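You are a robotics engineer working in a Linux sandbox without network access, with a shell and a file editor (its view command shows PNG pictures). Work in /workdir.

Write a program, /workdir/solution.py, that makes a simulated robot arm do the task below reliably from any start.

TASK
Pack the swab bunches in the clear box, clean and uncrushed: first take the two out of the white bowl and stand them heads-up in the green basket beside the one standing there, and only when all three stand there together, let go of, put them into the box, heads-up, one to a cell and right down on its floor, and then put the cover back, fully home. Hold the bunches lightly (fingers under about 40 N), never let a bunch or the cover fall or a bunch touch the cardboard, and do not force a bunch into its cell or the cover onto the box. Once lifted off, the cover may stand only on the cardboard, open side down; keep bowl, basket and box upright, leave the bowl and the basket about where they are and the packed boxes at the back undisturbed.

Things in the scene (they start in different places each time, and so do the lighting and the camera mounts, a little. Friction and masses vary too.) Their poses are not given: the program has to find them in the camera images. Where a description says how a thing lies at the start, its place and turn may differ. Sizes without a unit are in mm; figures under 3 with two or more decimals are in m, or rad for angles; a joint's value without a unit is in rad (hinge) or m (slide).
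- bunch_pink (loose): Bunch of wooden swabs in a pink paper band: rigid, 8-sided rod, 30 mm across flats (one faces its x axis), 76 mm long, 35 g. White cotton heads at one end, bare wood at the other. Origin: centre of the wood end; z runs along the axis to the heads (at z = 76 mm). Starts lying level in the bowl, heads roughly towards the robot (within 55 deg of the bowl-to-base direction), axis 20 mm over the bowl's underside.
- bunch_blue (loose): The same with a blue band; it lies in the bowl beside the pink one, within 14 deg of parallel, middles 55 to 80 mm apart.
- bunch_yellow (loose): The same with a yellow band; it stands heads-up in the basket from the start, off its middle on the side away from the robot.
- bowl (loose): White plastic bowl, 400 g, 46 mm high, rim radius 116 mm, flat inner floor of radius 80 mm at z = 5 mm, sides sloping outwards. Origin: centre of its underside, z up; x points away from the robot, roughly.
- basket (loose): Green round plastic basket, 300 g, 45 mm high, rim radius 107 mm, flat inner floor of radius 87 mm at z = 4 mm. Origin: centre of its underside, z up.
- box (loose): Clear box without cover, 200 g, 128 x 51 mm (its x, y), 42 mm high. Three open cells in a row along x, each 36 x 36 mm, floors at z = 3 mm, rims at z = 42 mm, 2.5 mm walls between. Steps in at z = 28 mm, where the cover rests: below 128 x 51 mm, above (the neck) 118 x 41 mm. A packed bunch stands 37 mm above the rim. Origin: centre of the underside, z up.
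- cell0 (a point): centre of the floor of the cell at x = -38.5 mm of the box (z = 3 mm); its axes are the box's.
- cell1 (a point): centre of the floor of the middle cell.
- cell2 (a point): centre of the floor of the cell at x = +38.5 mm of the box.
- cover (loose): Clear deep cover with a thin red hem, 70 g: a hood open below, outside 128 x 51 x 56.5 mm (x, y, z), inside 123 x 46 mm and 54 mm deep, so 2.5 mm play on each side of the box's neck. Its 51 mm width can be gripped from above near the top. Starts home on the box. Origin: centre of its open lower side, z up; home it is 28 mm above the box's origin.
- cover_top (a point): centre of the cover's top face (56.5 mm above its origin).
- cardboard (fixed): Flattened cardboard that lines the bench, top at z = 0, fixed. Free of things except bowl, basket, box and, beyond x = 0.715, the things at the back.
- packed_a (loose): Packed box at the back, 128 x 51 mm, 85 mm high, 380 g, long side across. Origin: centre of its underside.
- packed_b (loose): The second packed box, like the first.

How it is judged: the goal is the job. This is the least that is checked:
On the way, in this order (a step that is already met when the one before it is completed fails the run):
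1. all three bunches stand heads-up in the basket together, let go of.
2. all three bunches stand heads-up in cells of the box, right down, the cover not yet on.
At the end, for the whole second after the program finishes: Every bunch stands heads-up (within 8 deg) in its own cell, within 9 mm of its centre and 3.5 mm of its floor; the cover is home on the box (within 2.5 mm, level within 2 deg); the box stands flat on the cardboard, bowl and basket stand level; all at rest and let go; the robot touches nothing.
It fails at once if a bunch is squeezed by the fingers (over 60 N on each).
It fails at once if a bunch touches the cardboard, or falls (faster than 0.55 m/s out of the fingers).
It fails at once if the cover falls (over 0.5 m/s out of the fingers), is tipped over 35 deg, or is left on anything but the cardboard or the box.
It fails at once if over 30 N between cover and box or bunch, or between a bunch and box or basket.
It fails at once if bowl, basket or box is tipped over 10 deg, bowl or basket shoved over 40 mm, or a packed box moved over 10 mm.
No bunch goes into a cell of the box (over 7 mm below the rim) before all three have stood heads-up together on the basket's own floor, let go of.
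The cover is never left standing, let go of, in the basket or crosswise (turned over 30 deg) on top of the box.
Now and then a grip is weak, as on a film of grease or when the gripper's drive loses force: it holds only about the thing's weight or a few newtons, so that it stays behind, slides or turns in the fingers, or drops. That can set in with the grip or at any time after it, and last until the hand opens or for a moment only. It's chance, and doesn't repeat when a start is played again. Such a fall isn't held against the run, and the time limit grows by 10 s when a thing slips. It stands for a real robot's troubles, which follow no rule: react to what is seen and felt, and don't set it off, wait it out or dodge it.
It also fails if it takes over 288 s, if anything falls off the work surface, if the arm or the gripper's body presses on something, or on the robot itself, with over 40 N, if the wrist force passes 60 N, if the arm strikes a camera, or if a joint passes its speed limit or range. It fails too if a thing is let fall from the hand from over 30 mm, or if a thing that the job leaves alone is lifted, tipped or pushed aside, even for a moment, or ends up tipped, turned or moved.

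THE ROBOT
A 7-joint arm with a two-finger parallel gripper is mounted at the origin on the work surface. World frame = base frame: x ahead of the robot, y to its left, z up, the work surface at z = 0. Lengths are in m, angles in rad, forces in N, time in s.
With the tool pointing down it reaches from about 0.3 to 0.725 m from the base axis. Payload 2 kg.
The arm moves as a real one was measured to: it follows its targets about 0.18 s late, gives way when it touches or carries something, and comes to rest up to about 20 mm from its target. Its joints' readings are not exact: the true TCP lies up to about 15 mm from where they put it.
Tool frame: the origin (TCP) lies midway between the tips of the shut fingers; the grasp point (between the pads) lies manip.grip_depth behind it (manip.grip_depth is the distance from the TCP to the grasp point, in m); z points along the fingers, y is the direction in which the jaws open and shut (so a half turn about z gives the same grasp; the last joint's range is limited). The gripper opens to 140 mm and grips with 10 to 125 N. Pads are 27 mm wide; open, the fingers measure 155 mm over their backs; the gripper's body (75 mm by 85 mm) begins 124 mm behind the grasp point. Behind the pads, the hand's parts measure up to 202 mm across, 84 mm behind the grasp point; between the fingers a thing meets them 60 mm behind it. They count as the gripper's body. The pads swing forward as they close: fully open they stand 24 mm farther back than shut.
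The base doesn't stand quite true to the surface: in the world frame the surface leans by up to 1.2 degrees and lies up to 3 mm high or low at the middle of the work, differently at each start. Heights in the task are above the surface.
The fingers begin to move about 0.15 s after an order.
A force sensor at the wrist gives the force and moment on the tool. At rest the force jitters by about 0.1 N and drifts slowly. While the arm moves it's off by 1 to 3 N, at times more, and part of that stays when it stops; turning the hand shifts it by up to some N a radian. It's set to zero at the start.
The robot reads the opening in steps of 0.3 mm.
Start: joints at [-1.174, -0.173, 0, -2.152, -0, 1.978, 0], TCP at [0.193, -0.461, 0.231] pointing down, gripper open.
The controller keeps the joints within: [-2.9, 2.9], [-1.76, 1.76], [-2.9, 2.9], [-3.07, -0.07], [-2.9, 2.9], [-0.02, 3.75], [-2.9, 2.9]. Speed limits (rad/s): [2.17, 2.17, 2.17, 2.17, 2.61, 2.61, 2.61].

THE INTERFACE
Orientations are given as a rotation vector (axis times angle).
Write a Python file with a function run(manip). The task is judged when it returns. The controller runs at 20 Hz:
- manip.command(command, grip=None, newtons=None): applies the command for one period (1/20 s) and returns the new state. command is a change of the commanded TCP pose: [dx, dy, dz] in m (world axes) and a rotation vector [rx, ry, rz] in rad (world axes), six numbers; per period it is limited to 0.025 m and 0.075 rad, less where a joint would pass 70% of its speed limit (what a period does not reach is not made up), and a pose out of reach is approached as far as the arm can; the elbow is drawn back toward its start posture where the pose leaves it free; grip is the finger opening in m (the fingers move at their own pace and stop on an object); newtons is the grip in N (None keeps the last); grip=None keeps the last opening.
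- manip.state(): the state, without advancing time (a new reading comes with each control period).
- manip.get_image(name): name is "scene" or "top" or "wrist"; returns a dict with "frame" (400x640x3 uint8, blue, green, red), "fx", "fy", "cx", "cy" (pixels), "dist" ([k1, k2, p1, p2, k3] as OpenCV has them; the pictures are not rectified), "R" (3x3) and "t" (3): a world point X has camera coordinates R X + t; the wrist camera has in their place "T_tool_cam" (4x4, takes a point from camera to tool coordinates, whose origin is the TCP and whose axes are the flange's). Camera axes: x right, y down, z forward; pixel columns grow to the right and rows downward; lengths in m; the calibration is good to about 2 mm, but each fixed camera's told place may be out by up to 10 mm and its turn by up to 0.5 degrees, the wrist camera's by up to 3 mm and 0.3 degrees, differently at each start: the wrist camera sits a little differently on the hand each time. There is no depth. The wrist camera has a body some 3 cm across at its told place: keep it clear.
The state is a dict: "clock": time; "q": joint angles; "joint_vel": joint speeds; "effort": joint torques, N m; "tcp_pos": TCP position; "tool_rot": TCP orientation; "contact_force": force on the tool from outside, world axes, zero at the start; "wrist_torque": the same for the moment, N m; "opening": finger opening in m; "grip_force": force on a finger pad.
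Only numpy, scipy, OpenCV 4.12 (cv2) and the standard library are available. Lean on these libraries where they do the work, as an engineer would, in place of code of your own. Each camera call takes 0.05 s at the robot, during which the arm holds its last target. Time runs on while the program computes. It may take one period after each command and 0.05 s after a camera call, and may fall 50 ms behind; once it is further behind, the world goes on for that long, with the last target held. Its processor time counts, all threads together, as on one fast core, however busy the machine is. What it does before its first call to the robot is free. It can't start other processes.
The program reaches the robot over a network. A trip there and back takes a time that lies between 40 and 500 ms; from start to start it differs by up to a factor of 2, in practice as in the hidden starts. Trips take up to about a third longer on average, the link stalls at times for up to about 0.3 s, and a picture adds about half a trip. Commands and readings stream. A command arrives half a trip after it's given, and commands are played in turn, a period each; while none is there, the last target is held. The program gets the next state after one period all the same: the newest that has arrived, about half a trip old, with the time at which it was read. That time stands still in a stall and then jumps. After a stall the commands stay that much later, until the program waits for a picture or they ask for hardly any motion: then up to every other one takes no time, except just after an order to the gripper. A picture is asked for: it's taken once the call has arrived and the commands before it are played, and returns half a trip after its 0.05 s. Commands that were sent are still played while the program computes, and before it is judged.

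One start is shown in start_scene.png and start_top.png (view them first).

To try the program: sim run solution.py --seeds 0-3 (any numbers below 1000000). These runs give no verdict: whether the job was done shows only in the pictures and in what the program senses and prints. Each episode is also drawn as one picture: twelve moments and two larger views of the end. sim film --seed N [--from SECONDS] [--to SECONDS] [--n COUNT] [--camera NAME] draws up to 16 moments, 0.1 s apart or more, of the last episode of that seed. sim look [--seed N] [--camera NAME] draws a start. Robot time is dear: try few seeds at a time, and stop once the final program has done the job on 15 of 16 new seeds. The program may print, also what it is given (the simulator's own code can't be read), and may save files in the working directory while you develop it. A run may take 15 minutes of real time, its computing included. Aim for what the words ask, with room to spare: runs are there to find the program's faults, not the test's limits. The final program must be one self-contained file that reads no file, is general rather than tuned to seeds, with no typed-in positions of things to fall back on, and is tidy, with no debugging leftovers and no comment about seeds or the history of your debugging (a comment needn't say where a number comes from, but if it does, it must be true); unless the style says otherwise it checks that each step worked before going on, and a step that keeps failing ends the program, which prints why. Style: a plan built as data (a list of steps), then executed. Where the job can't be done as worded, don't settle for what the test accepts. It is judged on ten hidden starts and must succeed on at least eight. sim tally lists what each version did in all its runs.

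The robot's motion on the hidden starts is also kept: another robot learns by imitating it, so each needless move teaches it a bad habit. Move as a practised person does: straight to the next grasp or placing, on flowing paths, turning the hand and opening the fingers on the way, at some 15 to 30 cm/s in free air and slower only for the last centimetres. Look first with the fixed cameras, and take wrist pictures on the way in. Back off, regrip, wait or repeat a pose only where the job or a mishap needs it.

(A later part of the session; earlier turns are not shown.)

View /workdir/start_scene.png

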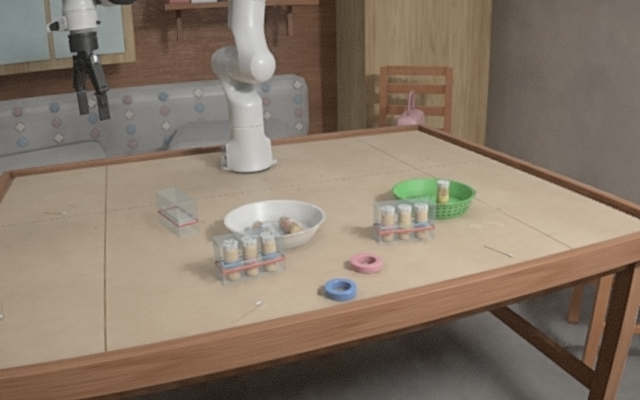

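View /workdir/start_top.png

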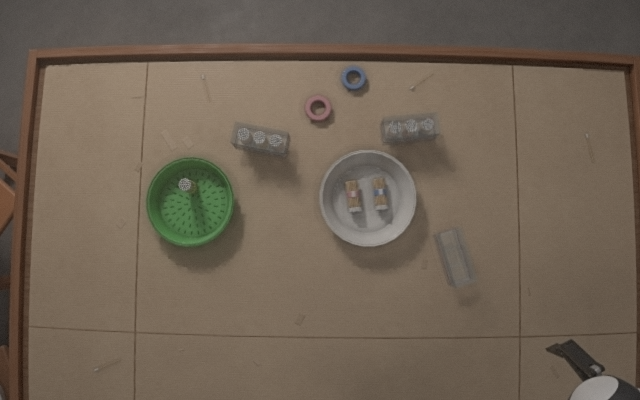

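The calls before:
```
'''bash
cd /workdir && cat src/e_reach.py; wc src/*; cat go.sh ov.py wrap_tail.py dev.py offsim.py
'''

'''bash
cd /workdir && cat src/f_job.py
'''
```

```text
# ---------------------------------------------------------------- where the hand can go

# The hand, the wrist and its camera as spheres (x, y, z, radius) in the tool frame.
HAND = np.array([(0, s * y, z, r) for s in (1, -1) for y, z, r in (
    (0.028, -0.012, 0.014), (0.028, -0.04, 0.014), (0.045, -0.075, 0.024), (0.04, -0.11, 0.026))]
    + [(0, 0, -0.17, 0.05), (0, 0, -0.22, 0.05), (0, 0, -0.28, 0.055), (0, 0, -0.35, 0.07),
       (-0.08, 0.02, -0.222, 0.025)])


def hand(position, yaw, tilt=0.0):
    """Tool pose pointing down, or `tilt` toward `yaw`; the camera is on the side away from it."""
    return upright(position, yaw) @ pose(rotvec=(0, -tilt, 0)) @ pose(rotvec=(np.pi, 0, 0))


def half_turned(tool):
    return tool @ pose(rotvec=(0, 0, np.pi))


def box_posts(T, height):
    """A box as upright cylinders (x, y, radius, height)."""
    return [(*apply(T, (x, 0, 0))[:2], 0.031, height) for x in (-0.045, -0.015, 0.015, 0.045)]


def rim_posts(T, radius):
    return [(x, y, 0.002, 0.046) for x, y, _ in apply(T, ring(radius, 0, 30))]


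def clearance(spheres, posts):
    posts = np.array(posts)
    across = np.linalg.norm(spheres[:, None, :2] - posts[:, :2], axis=-1) - posts[:, 2]
    above = spheres[:, None, 2] - posts[:, 3]
    return (np.hypot(across.clip(0), above.clip(0)) - spheres[:, 3:]).min()


def hand_clearance(tool, posts):
    return clearance(np.column_stack([apply(tool, HAND[:, :3]), HAND[:, 3]]), posts)


def effort_of(q, targets):
    """Seconds, roughly, to pass through the poses (inf if the arm cannot), and the last joints."""
    seconds = 0.0
    for target in targets:
        start = kinematics(q)[0]
        step = twist(start, target)
        length = max(norm(step[:3]) / CRUISE, norm(step[3:]) / TURN_RATE)
        count = 1 + int(length / 0.2)
        for k in range(1, count + 1):
            there = joints_for(q, moved(start, step * k / count), length / count / PERIOD)
            margin = np.minimum(there - Q_MIN, Q_MAX - there)
            if margin.min() < 0.12 or margin[3] < 0.3:
                return np.inf, q
            seconds += max(length / count, 1.5 * PERIOD * np.abs((there - q) / Q_STEP).max())
            q = there
        seconds += 3 * max(0.0, 0.55 - margin.min())
    return seconds, q


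def easiest(q, options, enough=4):
    """The quickest of the first few options that are within reach.

    An option is (penalty in seconds, poses to pass through, result).
    """
    rated = []
    for penalty, targets, result in options:
        seconds = penalty + effort_of(q, targets)[0]
        if np.isfinite(seconds):
            rated.append((seconds, len(rated), result))
        if len(rated) == enough:
            break
    if not rated:
        raise GiveUp("no hand pose for the next move is within reach and clear of the things")
    return min(rated)[2]


   91   295  2111 src/a_head.py
  197  1145  9153 src/b_arm.py
  342  2023 16255 src/c_vision.py
  108   572  4783 src/d_survey.py
   74   391  2853 src/e_reach.py
  580  3158 28736 src/f_job.py
 1392  7584 63891 total
cd /workdir; cat src/[a-f]_*.py > solution.py; cat solution.py $2 wrap_tail.py > wrapped.py
timeout 3000 sim run wrapped.py --seeds $1 > o.txt; python3 - <<'P'
import re,os
t=open('/workdir/o.txt').read()
for blk in re.split(r'(?=seed \d+: )',t):
    a,b=re.match(r'seed (\d+):',blk),re.search(r'ID (\d+)',blk)
    if a and b: os.rename(f'/workdir/d/r{b[1]}.pkl',f'/workdir/d/run{a[1]}.pkl')
P

def _mb(s,view):
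    fit(view, open_box_model, s.box, (0.003, 0.003, 3e-4, 5e-4, 5e-4, 0.012),0.01,[b.body for b in s.those(IN_CELL) + s.those(IN_HAND)])
Job.measure_box=_mb

import pickle,time,traceback
_run=run;LOG=dict(ticks=[],looks=[],fits=[],notes=[]);_fit=fit;_J=[None]
def fit(view,model,guess,spread,reach=0.0,hide=()):
    r=_fit(view,model,guess,spread,reach,hide)
    LOG['fits'].append((len(LOG['looks'])-1,getattr(model,'__name__','?'),guess,spread,reach,list(hide),r.pose,r.quality))
    if LOG['looks']:print('      fit',getattr(model,'__name__','?'),round(r.quality,2),np.round(twist(np.eye(4),inverse(guess)@r.pose)*1e3,1))
    return r
_tick=Arm.tick
def tick(s,*a,**k):
    try:_tick(s,*a,**k)
    finally:LOG['ticks'].append((s.goal,s.state,s.trim,s.sliding,s.q))
Arm.tick=tick
_low=Job.lower
def lower(s,*a,**k):
    g=_low(s,*a,**k);print('      down',g,np.round((inverse(a[0])@s.arm.pose@s.in_hand)[:3,3]*1e3,1),'open',round(s.arm.state['opening']*1e3,1),round(s.arm.state['grip_force'],1));return g
Job.lower=lower
class M:
    def __init__(s,m):s.m=m;s.state=m.state;s.command=m.command;s.grip_depth=m.grip_depth;s.n=0
    def get_image(s,n):
        im=s.m.get_image(n);s.n+=1
        if s.n<=2:LOG['start_'+n]=(im,s.m.state())
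        else:
            j=_J[0];LOG['looks'].append((n,im,s.m.state(),len(LOG['ticks']),dict(box=j.box,in_hand=j.in_hand,held=j.held and j.held.name,mount=j.mount)))
        return im
_init=Job.__init__
def init(s,m):_J[0]=s;_init(s,m)
Job.__init__=init
def run(m):
    np.set_printoptions(suppress=True,linewidth=200)
    try:_run(M(m))
    except Exception:print(traceback.format_exc()[-700:])
    k=int(LOG['start_top'][0]['frame'].sum());print('ID',k)
    pickle.dump(LOG,open(f'/workdir/d/r{k}.pkl','wb'))
import glob,pickle,time
exec(''.join(open(f).read() for f in sorted(glob.glob('/workdir/src/[a-f]_*.py'))))
np.set_printoptions(precision=4,suppress=True,linewidth=200)
def fixed_eye(s):
    T=np.eye(4);T[:3,:3]=s['R'];T[:3,3]=s['t'];return inverse(T)
def overlay(lens,frame,view,items,crop=None,k=3):
    im=cv2.resize(cv2.remap(frame,*lens.maps,1),None,fx=k,fy=k,interpolation=cv2.INTER_CUBIC)
    im=np.uint8(np.clip(im*1.35,0,255))
    cs,_=cv2.findContours(cv2.resize(view.hidden,None,fx=k,fy=k,interpolation=0),1,1);cv2.drawContours(im,cs,-1,(255,255,0),1)
    for model,T in items:
        rows=model(apply(inverse(T),view.eye[:3,3]));seen,found,spots,_=_find_edges(view,rows,T,2,view.hidden)
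        for p,f,s in zip(view.project(apply(T,rows[:,:3])),found,spots):
            cv2.circle(im,tuple(np.int32(((p+.5)*k-.5)*4)),5,(255,0,0) if f and norm(s-p)<1 else (0,0,255),-1,cv2.LINE_AA,2)
    if crop: im=im[crop[1]*k:crop[3]*k,crop[0]*k:crop[2]*k]
    return im
def sheet(ims,n,fn='pics/m.png'):
    ims=list(ims)+[np.zeros_like(ims[0])]*(-len(ims)%n)
    cv2.imwrite(fn,np.vstack([np.hstack(ims[i:i+n]) for i in range(0,len(ims),n)]))
def load(seed):
    G=pickle.load(open(f'd/run{seed}.pkl','rb'));L=Lens(G['start_wrist'][0]);V=[]
    for n,im,st,k,j in G['looks']:
        if n!='wrist':V.append(None);continue
        H=pose(st['tcp_pos'],st['tool_rot']);v=View(L,im['frame'],H@j['mount']);v.hidden|=v.cover([apply(H,h) for h in hand_hulls(st['opening'])]);v.tool=H;v.frame=im['frame'];v.info=j;V.append(v)
    return G,L,V
def model_of(n):return globals().get(n,bunch_model)
import numpy as np,sys
exec(open('src/a_head.py').read()+open('src/b_arm.py').read())
from plot import plot
M=np.diag([1.44,2.3,1.3,1.1,.12,.1,.05]);M[0,2]=M[2,0]=1.1;M[1,3]=M[3,1]=-1.15
class Fake:
    def __init__(s,lag,fs):
        s.q=np.array([-1.174,-.173,0,-2.152,0,1.978,0]);s.qc=s.q.copy();s.v=np.zeros(7);s.t=0;s.P=kinematics(s.q)[0];s.lag=lag;s.f=fs*np.array([.8,.85,.8,.75,.88,.72,.32]);s.H=[s.st()]*(lag+1);s.qs=s.q.copy()
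    def st(s):
        T=kinematics(s.q)[0];return dict(q=s.q.copy(),tcp_pos=T[:3,3],tool_rot=Rotation.from_matrix(T[:3,:3]).as_rotvec(),contact_force=np.zeros(3),clock=s.t,joint_vel=s.v.copy())
    def state(s):return s.H[-1-s.lag]
    def command(s,c,grip=None,newtons=None):
        s.P=moved(s.P,c);q0=s.qc;s.qc=joints_for(s.qc,s.P);J=kinematics(s.q,FLANGE)[1]
        K=JOINT_STIFFNESS+J.T*FLANGE_STIFFNESS@J;D=JOINT_DAMPING+J.T*FLANGE_DAMPING@J;h=.005;A=M+h*D
        for k in range(10):
            qc=q0+(s.qc-q0)*(k+1)/10;b=M@s.v+h*(K@(qc-s.q)+J[2]*-1.9);v=s.v.copy()
            for it in range(6):
                for i in range(7):
                    r=b[i]-A[i]@v+A[i,i]*v[i];v[i]=np.sign(r)*max(abs(r)-h*s.f[i],0)/A[i,i]
            s.v=v;s.q=s.q+h*v
        s.t+=.05;s.H.append(s.st());return s.state()
def down(p,yaw,tilt=0):return upright(p,yaw)@pose(rotvec=(0,-tilt,0))@pose(rotvec=(np.pi,0,0))
rows=[]
for lag,fs in((2,1),(3,.8),(3,1.25)):
    m=Fake(lag,fs);a=Arm(m);L=[];a.watch=lambda:L.append(a.error);rng=np.random.default_rng(0);res=[]
    for k in range(10):
        T=down([rng.uniform(.45,.65),rng.uniform(-.3,.3),.12],rng.uniform(-.6,.6),rng.choice([0,.35]))
        a.follow([Stroke(at_height(a.goal,.17)),Stroke(at_height(T,.17),blend=.05),Stroke(T,NEAR,.06)]);a.wait(.2);e0=a.error
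        T=moved(shifted(T,[0,0,-.025]),np.r_[rng.uniform(-.004,.004,2),0,0,0,rng.uniform(-.02,.02)]);a.follow([Stroke(T,.06)]);t=m.t;e1=a.error;ok=a.settle(.0007);t=m.t-t
        n=len(L);a.follow([Stroke(shifted(T,[0,0,-.04]),CREEP)]);E=np.array(L[n:])
        res.append([norm(e0[:2])*1e3,norm(e1[:2])*1e3,t,np.linalg.norm(E[:,:2],axis=1).max()*1e3,np.degrees(abs(E[:,3:5]).max()),np.degrees(abs(E[:,5]).max())])
    print(lag,fs,np.round(np.mean(res,0),2),np.round(np.max(res,0),2),m.t)
    L=np.array(L)[:400];rows+=[('pos',np.clip(L[:,:3].T,-.006,.006)),('rot',np.clip(L[:,3:].T,-.03,.03))]
plot(rows)
```

```text
# ---------------------------------------------------------------- the job

GRIP_NEWTONS = 22.0
BUNCH_OPENING, COVER_OPENING = 0.048, 0.072
GRIP_DEPTH = 0.024              # how far the fingertips reach down a standing bunch or the cover
TRAVEL = 0.16                   # TCP height at which a hanging bunch clears everything
TRAVEL_EMPTY = 0.135            # the same for the empty hand
FIRST_LOOK = 0.035              # how far a thing may be from where the top camera saw it
SEEN = 0.4                      # least quality of a fit that counts
CELLS = (1, 0, -1)              # far to near, so that the wrist camera sees the next one
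AIM_OFF = 0.0015 * np.array([(0, 0), (0, 0), (1, 1), (-1, -1), (1, -1), (-1, 1)])   # per attempt
ATTEMPTS = len(AIM_OFF)

LOOSE, IN_BASKET, IN_CELL, IN_HAND, ON_BOX, PARKED = (
    "loose", "in the basket", "in a cell", "in the hand", "on the box", "parked")


class Thing:
    """A bunch or the cover."""

    def __init__(self, name, T, place, width, model, hull):
        self.name, self.pose, self.place = name, T, place
        self.width, self.model, self.hull = width, model, hull
        self.cell = None                # which cell a packed bunch is in
        self.flats = None               # heading of a flat of a standing bunch, if known
        self.fallen = False             # it has had a mishap and may lie anyhow
        self.picked_lying = False

    def __str__(self):
        return self.name

    @property
    def body(self):
        return apply(self.pose, self.hull)


def new_bunch(T, place):
    return Thing("the bunch", T, place, 2 * BUNCH_RADIUS, bunch_model, BUNCH_HULL)


def in_jaws(T):
    """A pose in the tool frame, squared up and centred as the shut jaws force it to be."""
    return pose((T[0, 3], 0, T[2, 3]), (0, np.arctan2(T[0, 2], T[2, 2]), 0))


class Job:
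    """What is known of the scene, and the steps that change it.

    Poses are kept as the arm's joint readings put them. As their error changes with the arm's
    posture, each thing is measured again from just above before the hand goes in.
    """

    def __init__(self, manip):
        self.manip, self.arm = manip, Arm(manip)
        self.arm.watch = self.watch_grip
        top, wrist = manip.get_image("top"), manip.get_image("wrist")
        self.top_lens, self.wrist_lens = Lens(top), Lens(wrist)
        self.mount = wrist_mount(self.wrist_lens, wrist, self.arm.state["opening"])
        self.lean = np.eye(4)           # how the bench leans
        self.held = self.in_hand = None
        self.missing = None             # a thing that the top camera has to find
        self.attempt = 0                # how often the running step has failed before
        self.box_measured = self.all_stood = self.cells_checked = self.done = False

        view = self.top_view(top)
        self.bowl, self.basket = find_dishes(view)
        boxes = sorted(find_boxes(view, self.dish_bodies(), 3), key=lambda T: T[0, 3])
        if not boxes or boxes[0][0, 3] > BACK:
            raise GiveUp("the top camera does not show the box")
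        self.box = fit(view, shut_box_model, boxes[0], ON_BENCH, 0.012, self.dish_bodies()).pose
        self.box_from_top, self.packed = self.box, boxes[1:]
        self.cover = Thing("the cover", shifted(self.box, BOX_STEP * UP), ON_BOX,
                           2 * BOX_HALF[1], cover_model, COVER_HULL)
        hide = [apply(T, SHUT_BOX_HULL) for T in (self.box, *self.packed)]
        self.bunches = []
        for T in find_bunches(view, self.bowl, self.basket, hide)[:3]:
            if not stands(T) and T[:2, 2] @ T[:2, 3] > 0:       # the heads start toward the robot
                T = end_for_end(T)
            self.bunches.append(new_bunch(T, IN_BASKET if stands(T) else LOOSE))
        if len(self.bunches) < 3:
            raise GiveUp("the top camera does not show three bunches")

    # ---- what is known

    def those(self, place):
        return [bunch for bunch in self.bunches if bunch.place == place]

    def free_cells(self):
        return [cell for cell in CELLS if all(b.cell != cell for b in self.those(IN_CELL))]

    def flat(self, position, yaw):
        """Pose of a thing that stands flat on the leaning bench."""
        return shifted(self.lean @ upright((0, 0, 0), yaw), position)

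    def cell_pose(self, cell):
        return self.box @ pose((CELL_PITCH * cell, 0, CELL_FLOOR))

    def dish_bodies(self):
        return [apply(self.bowl, BOWL_HULL), apply(self.basket, BASKET_HULL)]

    def posts(self):
        """Everything that stands up from the bench, as cylinders."""
        posts = [post for T in self.packed for post in box_posts(T, 0.09)]
        posts += box_posts(self.box, 0.085 if self.those(IN_CELL) else BOX_RIM)
        posts += box_posts(self.cover.pose, self.cover.pose[2, 3] + COVER_HEIGHT)
        posts += rim_posts(self.bowl, BOWL_RADIUS) + rim_posts(self.basket, BASKET_RADIUS)
        return posts + [(*b.pose[:2, 3], BUNCH_RADIUS + 0.002, 0.08) for b in self.those(IN_BASKET)]

    def lose(self, thing, why):
        self.missing = thing
        raise Mishap(f"{thing} {why}")

    # ---- seeing

    def top_view(self, shot):
        from_world = np.eye(4)
        from_world[:3, :3], from_world[:3, 3] = shot["R"], shot["t"]
        return View(self.top_lens, shot["frame"], inverse(from_world))

    def look(self):
        """A wrist picture, with the hand masked out."""
        frame = self.manip.get_image("wrist")["frame"]
        self.arm.state = self.manip.state()
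        tool = self.arm.pose
        view = View(self.wrist_lens, frame, tool @ self.mount)
        view.hidden |= view.cover([apply(tool, part)
                                   for part in hand_hulls(self.arm.state["opening"])])
        return view

    def measure_dish(self, view, dish, model):
        """Find a dish in the wrist picture, and move the bunches in it along."""
        result = fit(view, model, self.flat(dish[:3, 3], 0), (0.01, 0.01, 0.01, 0.008, 0.008, 1e-4),
                     FIRST_LOOK, [self.held.body] if self.held else [])
        if result.quality < 0.3:
            return dish
        for bunch in self.those(LOOSE) + self.those(IN_BASKET):
            if norm(middle_of(bunch.pose)[:2] - dish[:2, 3]) < BASKET_RADIUS:
                bunch.pose = shifted(bunch.pose, result.pose[:3, 3] - dish[:3, 3])
        return result.pose

    def measure_box(self, view):
        hide = [bunch.body for bunch in self.those(IN_CELL) + self.those(IN_HAND)]
        result = fit(view, open_box_model, self.box, (0.003, 0.003, 3e-4, 5e-4, 5e-4, 0.012),
                     0.01, hide)
        if result.quality >= SEEN:
            for bunch in self.those(IN_CELL):
                bunch.pose = result.pose @ inverse(self.box) @ bunch.pose
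            self.box = result.pose

    def measure_held(self, view):
        """See how the thing sits between the fingers; it may have slid or turned."""
        thing, tool = self.held, self.arm.pose
        hanging_bunch = thing is not self.cover and not thing.picked_lying
        spread = np.array((7e-4, 2e-4, 0.002, 0.002, 0.004, 0.002) if hanging_bunch else
                          (0.002, 3e-4, 0.002, 0.003, 0.015, 0.002))
        result = fit(view, thing.model, tool @ self.in_hand, spread)
        if result.quality < SEEN + 0.1:
            pads, most = pose((0, 0, -0.01)), 102 if thing.picked_lying else 18
            guesses = [(tool @ pads @ pose(rotvec=(0, turn, 0)) @ inverse(pads) @ self.in_hand
                        @ pose(slide * UP), 0.1 * abs(turn))
                       for turn in np.radians(np.arange(-most, most + 1, 6))
                       for slide in np.arange(-0.024, 0.033, 0.004)]
            guesses.sort(key=lambda g:
                         g[1] - best_shift(view, thing.model, g[0], 0, view.hidden).quality)
            slipped = max((fit(view, thing.model, T, 2 * spread) for T, _ in guesses[:4]),
                          key=lambda f: f.quality)
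            if slipped.quality > result.quality + 0.15:
                result = slipped
        self.in_hand, thing.pose = inverse(tool) @ result.pose, result.pose

    # ---- moving and gripping

    def travel(self, target, height, rise=0.03, opening=None):
        """Rise straight by `rise`, swing over at `height` and come down to the target.

        The fingers go to `opening` on the way, once they are clear of what they have let go.
        """
        arm, now = self.arm, self.arm.goal
        near = apart(now, target) < 0.02 and norm(twist(now, target)[3:]) < 0.2
        height = target[2, 3] if near else max(height, target[2, 3])
        climb, strokes = height - now[2, 3], []
        if climb > 0.005:
            strokes.append(Stroke(at_height(now, height), LIFT))
        strokes.append(Stroke(at_height(target, height), CRUISE, max(climb - rise, 0)))
        if height - target[2, 3] > 0.001:
            strokes.append(Stroke(target, NEAR, 0.08))

        def order_fingers():
            nonlocal opening
            if opening and arm.pose[2, 3] > min(now[2, 3] + rise, height - 0.01):
                arm.set_fingers(opening)
                opening = None
        arm.follow(strokes, order_fingers)
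        if opening:
            arm.set_fingers(opening)

    def line_up(self, tool, up):
        """The stroke that brings the hand, at its present height, in line above `tool`."""
        return Stroke(shifted(tool, up * ((self.arm.goal[:3, 3] - tool[:3, 3]) @ up)), 0.08)

    def watch_grip(self):
        thing = self.held
        if thing and self.arm.state["opening"] < thing.width - 0.008:
            thing.pose, self.held = self.arm.pose @ self.in_hand, None
            self.arm.brake()
            self.lose(thing, "has slipped out of the fingers")

    def take(self, thing, grasp):
        """Come down on a thing that has just been seen, and grip it."""
        arm = self.arm
        if arm.follow_to_contact([self.line_up(grasp, UP), Stroke(grasp, 0.09, 0.015)], 7.0):
            self.lose(thing, "was struck by the fingers on their way down")
        opening = arm.state["opening"]
        arm.set_fingers(0.0, GRIP_NEWTONS)
        arm.wait(0.2, servo=1.0)
        arm.wait(0.8, lambda: arm.state["grip_force"] > 0.5 * GRIP_NEWTONS)
        arm.wait(PERIOD)
        if abs(arm.state["opening"] - thing.width) > 0.005 \
                or arm.state["grip_force"] < 0.4 * GRIP_NEWTONS:
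            self.open_fingers(opening)
            raise Mishap(f"the fingers have no good hold of {thing}")
        self.in_hand = in_jaws(inverse(arm.pose) @ thing.pose)
        self.held, thing.place, thing.pose = thing, IN_HAND, arm.pose @ self.in_hand

    def tool_for(self, T):
        """The tool pose that puts the held thing at T."""
        return T @ inverse(self.in_hand)

    def facing(self, T):
        """T or its half turn, whichever the held thing is nearer to."""
        return T if T[:3, 0] @ (self.arm.goal @ self.in_hand)[:3, 0] > 0 else half_turned(T)

    def lower(self, target, slow_from, tolerance):
        """Lower the held thing until it touches. True if it then is down on `target`."""
        arm, up = self.arm, target[:3, 2]

        def gap():
            return ((arm.pose @ self.in_hand)[:3, 3] - target[:3, 3]) @ up
        tool = self.tool_for(target)
        strokes = [self.line_up(tool, up), Stroke(shifted(tool, slow_from * up), 0.065, 0.015),
                   Stroke(shifted(tool, -0.015 * up), CREEP, 0.006)]
        if not arm.follow_to_contact(strokes, 2.5, 0.4) or abs(gap()) > tolerance:
            self.measure_held(self.look())
        return abs(gap()) <= tolerance

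    def open_fingers(self, opening):
        self.arm.set_fingers(opening)
        if not self.arm.wait(1.5, lambda: self.arm.state["opening"] > opening - 0.012):
            raise GiveUp("the fingers do not open")

    def let_go(self, place):
        thing, self.held = self.held, None
        thing.pose, thing.place = self.arm.pose @ self.in_hand, place
        self.open_fingers(thing.width + 0.02)

    # ---- steps: the cover

    def pick_cover(self):
        cover, rough = self.cover, not self.box_measured or self.cover.fallen
        grip = pose((0, 0, COVER_HEIGHT - GRIP_DEPTH), (np.pi, 0, 0))
        if cover.pose[:3, 0] @ self.box[:3, 0] < 0:
            cover.pose = half_turned(cover.pose)
        self.travel(shifted(cover.pose @ grip, (0.07 if rough else 0.055) * UP), TRAVEL_EMPTY,
                    opening=COVER_OPENING)
        result = self.sight_cover(self.look(), rough)
        if result.quality < SEEN:
            self.lose(cover, "is not where it was")
        cover.pose, cover.fallen = result.pose, False
        if not self.box_measured:
            self.box, self.box_measured = cover.pose @ pose(-BOX_STEP * UP), True
            self.lean = pose(rotvec=np.cross(UP, self.box[:3, 2]))
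        self.take(cover, cover.pose @ grip)

    def sight_cover(self, view, rough):
        """Fit the cover. After a fall it may stand turned, tilted or caught up on the box."""
        T, tilt = self.cover.pose, 0.02 if rough else 0.003
        spread = (0.01, 0.01, 0.01, tilt, tilt, 0.1)
        result = fit(view, cover_model, T, spread, FIRST_LOOK if rough else 0.015)
        if result.quality < 0.7 and self.cover.fallen:
            guesses = [best_shift(view, cover_model, T @ pose(up * UP, (0, 0, turn)),
                                  FIRST_LOOK, view.hidden)
                       for up in (0, 0.015, 0.03, 0.05) for turn in np.linspace(-0.45, 0.45, 7)]
            guesses.sort(key=lambda f: -f.quality)
            result = max([result] + [fit(view, cover_model, guess.pose, (0.01,) * 3 + (0.15,) * 3,
                                         0.025) for guess in guesses[:4]], key=lambda f: f.quality)
        return result

    def parking_spot(self):
        """The free patch of cardboard that is nearest to the box."""
        posts = [(*self.bowl[:2, 3], BOWL_RADIUS, 1), (*self.basket[:2, 3], BASKET_RADIUS, 1),
                 *(post for T in (self.box, *self.packed) for post in box_posts(T, 1)),
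                 *((*middle_of(bunch.pose)[:2], 0.045, 1) for bunch in self.those(LOOSE))]
        for distance in np.arange(0.1, 0.3, 0.02):
            spots = []
            for angle in np.radians(np.arange(0, 360, 15)):
                T = self.box @ pose(distance * level(angle))
                spheres = np.array([(x, y, 0, r) for x, y, r, _ in box_posts(T, 0)])
                if 0.36 < norm(T[:2, 3]) < 0.68 and T[0, 3] > 0.25 and abs(T[1, 3]) < 0.5 \
                        and spheres[:, 0].max() < BACK - 0.05 and clearance(spheres, posts) > 0.035:
                    spots.append(T)
            if spots:
                return min(spots, key=lambda T: apart(T, self.basket))
        raise GiveUp("there is no room on the cardboard for the cover")

    def park_cover(self):
        spot = self.facing(self.parking_spot())
        above_box = 0.11 if self.those(IN_CELL) else 0.075
        self.travel(self.tool_for(shifted(spot, 0.045 * UP)), self.tool_for(spot)[2, 3] + above_box,
                    rise=above_box - 0.052)
        self.measure_held(self.look())
        if not self.lower(spot, 0.012, 0.008):
            raise Mishap("the cover does not come down on the cardboard")
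        self.let_go(PARKED)

    def shut_box(self):
        def home():
            return self.facing(self.box @ pose((*AIM_OFF[self.attempt], BOX_STEP)))
        over = self.tool_for(shifted(home(), 0.066 * UP))
        self.travel(over, over[2, 3] + 0.012, rise=0.07)
        self.measure_held(self.look())
        if not self.lower(home(), BOX_RIM - BOX_STEP + 0.015, 0.005):
            raise Mishap("the cover does not go home")
        self.let_go(ON_BOX)

    def check_shut(self):
        cover, home = self.cover, self.box @ pose(BOX_STEP * UP)
        self.travel(home @ pose((0, 0, 0.14 if cover.fallen else 0.095), (np.pi, 0, 0)),
                    TRAVEL_EMPTY, opening=COVER_OPENING)
        result = self.sight_cover(self.look(), True)
        if result.quality < SEEN:
            self.lose(cover, "does not show on the box")
        cover.pose = result.pose
        if abs(cover.pose[2, 3] - home[2, 3]) > 0.005 or cover.pose[:3, 2] @ home[:3, 2] < 0.9975:
            cover.place, cover.fallen = LOOSE, True
            raise Mishap("the cover is not home")
        self.done = True

    # ---- steps: from lying to standing

    def pick_lying(self, bunch):
        """Grip near the heads with the hand leaning over them, so that it is above them after."""
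        def grasp(tilt, flip):
            tool = hand(apply(bunch.pose, 0.05 * UP) - 0.0045 * UP, heading(-bunch.pose[:, 2]), tilt)
            return half_turned(tool) if flip else tool

        def over(tool):
            return shifted(tool, 0.075 * UP + 0.02 * level(heading(bunch.pose[:, 2])))
        posts, options = self.posts(), []
        for penalty, tilt, flip in ((0, 25, False), (2, 38, False), (3, 42, True), (4, 17, False)):
            way = np.radians(tilt), flip
            penalty += 500 * max(0.0, 0.004 - hand_clearance(grasp(*way), posts))
            options.append((penalty, [over(grasp(*way))], way))
        way = easiest(self.arm.q, sorted(options, key=lambda o: o[0]), 2 if bunch.fallen else 1)
        self.travel(over(grasp(*way)), TRAVEL_EMPTY, opening=BUNCH_OPENING)

        view, floor = self.look(), floor_under(middle_of(bunch.pose), self.bowl, self.basket)
        if floor == BOWL_FLOOR:
            self.bowl = self.measure_dish(view, self.bowl, bowl_model)
        elif floor == BASKET_FLOOR:
            self.basket = self.measure_dish(view, self.basket, basket_model)
        model = headless_bunch_model if floor == BOWL_FLOOR else bunch_model
        spread = (0.004, 0.005, 0.005, 0.15, 0.08, 0.001) if bunch.fallen else \
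            (5e-4, 0.005, 0.005, 0.1, 0.005, 0.001)
        result = fit(view, model, bunch.pose, spread, 0.015 if floor else FIRST_LOOK)
        if result.quality < SEEN - 0.1:
            self.lose(bunch, "is not where it was")
        bunch.pose = result.pose
        if bunch.fallen and floor == BOWL_FLOOR \
                and heads_grain(view, end_for_end(bunch.pose)) > 2 * heads_grain(view, bunch.pose):
            bunch.pose = end_for_end(bunch.pose)
            raise Mishap("the bunch has its heads at the other end")
        bunch.picked_lying = True
        self.take(bunch, grasp(*way))

    def basket_spot(self):
        """Where, and from which side, to stand the held bunch: its pose in the basket's frame."""
        others = [bunch.pose for bunch in self.those(IN_BASKET)]
        strewn = [apply(bunch.pose, z * UP) for bunch in self.those(LOOSE) for z in (0.01, 0.066)]
        first = heading(others[0][:2, 3] - self.basket[:2, 3]) if others else 0.0
        spots = [apply(self.basket, 0.045 * level(first + k * np.pi / 6) + BASKET_FLOOR * UP)
                 for k in range(12)]
        gaps = [min([norm((spot - point)[:2]) for point in [T[:3, 3] for T in others] + strewn]
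                    + [1 if others else 0.074]) for spot in spots]
        posts, now, options = self.posts(), self.arm.goal, []
        for spot, gap in zip(spots, gaps):
            if gap < min(0.06, max(gaps) - 0.01):
                continue
            for yaw in np.radians(np.arange(0, 360, 15)):
                tool = self.tool_for(self.flat(spot, yaw))
                room = hand_clearance(tool, posts)
                if room > 0.006:
                    penalty = 40 * abs(gap - 0.074) + 60 * max(0.0, 0.02 - room)
                    back = hand(spot + TRAVEL * UP, heading(spot))
                    penalty += 0.7 * norm(twist(tool, back)[3:]) / TURN_RATE
                    order = penalty + norm(twist(now, tool)[3:]) / TURN_RATE
                    options.append((order, penalty, [at_height(tool, TRAVEL), tool], (spot, yaw)))
        options.sort(key=lambda option: option[0])
        spot, yaw = easiest(self.arm.q, [option[1:] for option in options], 6)
        return shifted(self.flat(spot, yaw), -self.basket[:3, 3])

    def stand_in_basket(self):
        bunch, spot = self.held, self.basket_spot()
        self.travel(self.tool_for(shifted(spot, self.basket[:3, 3] + 0.055 * UP)), TRAVEL)
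        view = self.look()
        self.measure_held(view)
        self.basket = self.measure_dish(view, self.basket, basket_model)
        target = shifted(spot, self.basket[:3, 3])
        if norm(twist(self.arm.goal, self.tool_for(target))[3:]) > 0.25:
            raise Mishap("the bunch has turned in the fingers")
        if not self.lower(target, 0.012, 0.009):
            raise Mishap("the bunch does not come down on the basket's floor")
        self.let_go(IN_BASKET)
        bunch.flats, bunch.fallen = heading(target[:, 0]), False

    # ---- steps: from the basket to the box

    def pick_standing(self, bunch=None):
        """Take the farthest bunch of the basket, from where the camera sees the others too."""
        bunch = bunch or max(self.those(IN_BASKET), key=lambda b: norm(b.pose[:2, 3]))
        yaw = heading(bunch.pose[:, 3])
        if self.all_stood:
            yaw += wrap(heading(self.box[:, 0]) - heading(self.box[:, 3])) / 2
        if bunch.flats is not None:
            yaw += wrap(bunch.flats - yaw, np.pi / 4)

        def grasp():
            return self.flat(bunch.pose[:3, 3], yaw) \
                @ pose((0, 0, BUNCH_LENGTH - GRIP_DEPTH), (np.pi, 0, 0))
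        self.travel(shifted(grasp(), 0.065 * UP), TRAVEL_EMPTY, opening=BUNCH_OPENING + 0.004)
        view, in_basket = self.look(), bunch.place == IN_BASKET
        self.basket = self.measure_dish(view, self.basket, basket_model)
        for other in self.those(IN_BASKET) if in_basket and not self.all_stood else [bunch]:
            result = fit(view, heads_model, self.flat(other.pose[:3, 3], 0),
                         (0.005, 0.005, 5e-4, 1e-3, 1e-3, 1e-3), 0.018 if in_basket else FIRST_LOOK)
            if result.quality < SEEN + 0.1:
                self.lose(other, "does not stand where it did")
            other.pose = result.pose
        self.all_stood = self.all_stood or len(self.those(IN_BASKET)) == 3
        bunch.picked_lying = False
        self.take(bunch, grasp())

    def put_in_cell(self, cell):
        def seat():
            return self.facing(self.cell_pose(cell) @ pose((*AIM_OFF[self.attempt], 0)))
        bunch = self.held
        self.travel(self.tool_for(shifted(seat(), 0.09 * UP)), TRAVEL)
        view = self.look()
        self.measure_held(view)
        self.measure_box(view)
        if not self.lower(seat(), BOX_RIM + 0.008, 0.007):
            raise Mishap("the bunch does not go down into its cell")
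        self.let_go(IN_CELL)
        bunch.cell = cell

    def check_cells(self):
        self.travel(self.box @ pose((0, 0, TRAVEL_EMPTY), (np.pi, 0, 0)), TRAVEL_EMPTY,
                    opening=COVER_OPENING)
        view = self.look()
        self.measure_box(view)
        for bunch in self.bunches:
            result = fit(view, heads_model, self.cell_pose(bunch.cell),
                         (0.003, 0.003, 5e-4, 1e-3, 1e-3, 1e-3), 0.005)
            if result.quality < SEEN - 0.15:
                self.lose(bunch, "does not show in its cell")
        self.cells_checked = True

    # ---- step: finding what has gone missing

    def search(self):
        """Draw the arm back out of the top camera's way and take stock."""
        side = hand((0.3, np.clip(self.arm.goal[1, 3], -0.3, 0.3), 0.22), 0.0)
        self.travel(side, 0.2, rise=0.07)
        self.arm.wait(0.2)
        view, missing = self.top_view(self.manip.get_image("top")), self.missing
        self.bowl, self.basket = find_dishes(view)
        packed = [apply(T, SHUT_BOX_HULL) for T in self.packed]
        if missing is self.cover:
            self.search_cover(view, packed)
        if self.cover.place == PARKED:
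            self.search_bunches(view, packed + [self.cover.body])
        self.missing = None

    def search_cover(self, view, hide):
        cover, home = self.cover, self.box @ pose(BOX_STEP * UP)
        found = find_boxes(view, hide + self.dish_bodies(), 2)
        aside = [T for T in found if apart(T, self.box_from_top) > 0.045 and T[0, 3] < BACK]
        if aside:
            T = fit(view, lambda eye: outline(COVER_HULL, eye, COOL, 0.05), aside[0], ON_BENCH).pose
            shift = self.box[:3, 3] - self.box_from_top[:3, 3]
            cover.pose, cover.place = self.flat(T[:3, 3] + shift, heading(T[:, 0])), PARKED
        else:
            cover.pose, cover.place = home, ON_BOX
        cover.fallen = True

    def search_bunches(self, view, hide):
        poses = find_bunches(view, self.bowl, self.basket, hide)[:3]
        if len(poses) < 3:
            raise Mishap("the top camera does not show three bunches")
        before, self.bunches, self.cells_checked = self.bunches, [], False
        for T in poses:
            bunch = new_bunch(T, LOOSE)
            x, y, _ = apply(inverse(self.box_from_top), T[:3, 3])
            known = min(before, key=lambda b: norm(middle_of(b.pose) - middle_of(T)))
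            still = apart(known.pose, T) < 0.03 and known is not self.missing
            if stands(T) and abs(x) < BOX_HALF[0] and abs(y) < BOX_HALF[1]:
                bunch.place, bunch.cell = IN_CELL, int(np.clip(round(x / CELL_PITCH), -1, 1))
                bunch.pose = self.cell_pose(bunch.cell)
            elif stands(T) and apart(T, self.basket) < BASKET_RADIUS:
                bunch.place, bunch.flats = IN_BASKET, known.flats if still else None
            elif not stands(T):
                bunch.fallen = True
                if floor_under(middle_of(T), self.bowl, self.basket) == BOWL_FLOOR \
                        and T[:2, 2] @ T[:2, 3] > 0:
                    bunch.pose = end_for_end(T)
            self.bunches.append(bunch)


# ---------------------------------------------------------------- the plan

Step = namedtuple("Step", "name action arguments", defaults=((),))


def make_plan(job):
    """The steps that lead from what is known now to the shut box."""
    if job.missing:
        return [Step(f"search for {job.missing}", Job.search)]
    plan, cover, cells = [], job.cover, job.free_cells()
    if not job.cells_checked:
        if cover.place in (ON_BOX, LOOSE):
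            plan.append(Step("lift the cover", Job.pick_cover))
        if cover.place != PARKED:
            plan.append(Step("stand the cover on the cardboard", Job.park_cover))

        loose = sorted(job.those(LOOSE), key=lambda b: norm(b.pose[:2, 3] - job.basket[:2, 3]))
        standing = len(job.those(IN_BASKET))
        if job.those(IN_HAND) and job.all_stood and not job.held.picked_lying:
            cell = cells.pop(0)
            plan.append(Step(f"put a bunch in cell {cell + 1}", Job.put_in_cell, (cell,)))
        elif job.those(IN_HAND):
            standing += 1
            plan.append(Step(f"stand bunch {standing} in the basket", Job.stand_in_basket))
        for number, bunch in enumerate(loose, standing + 1):
            pick = Job.pick_standing if stands(bunch.pose) else Job.pick_lying
            plan += [Step(f"pick up bunch {number}", pick, (bunch,)),
                     Step(f"stand bunch {number} in the basket", Job.stand_in_basket)]
        for cell in cells:
            plan += [Step(f"take a bunch for cell {cell + 1}", Job.pick_standing),
                     Step(f"put a bunch in cell {cell + 1}", Job.put_in_cell, (cell,))]
        plan.append(Step("check the cells", Job.check_cells))

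    if not job.cells_checked or cover.place in (PARKED, LOOSE):
        plan.append(Step("pick up the cover", Job.pick_cover))
    if not job.cells_checked or cover.place != ON_BOX:
        plan.append(Step("put the cover on the box", Job.shut_box))
    return plan + [Step("check the cover", Job.check_shut)]


def execute(job, plan, failures):
    """Run the steps in turn, up to the first mishap."""
    for step in plan:
        print(f"{job.arm.state['clock']:6.1f} s  {step.name}")
        job.attempt = failures[step.name]
        try:
            step.action(job, *step.arguments)
        except Mishap as mishap:
            print(f"          {mishap}")
            failures[step.name] += 1
            if failures[step.name] == ATTEMPTS:
                raise GiveUp(f"'{step.name}' failed {ATTEMPTS} times: {mishap}") from mishap
            return


def run(manip):
    try:
        job, failures = Job(manip), Counter()
        while not job.done:
            execute(job, make_plan(job), failures)
        print("Done: the three bunches are packed and the cover is home.")
    except GiveUp as reason:
        print(f"Stopped: {reason}.")
```

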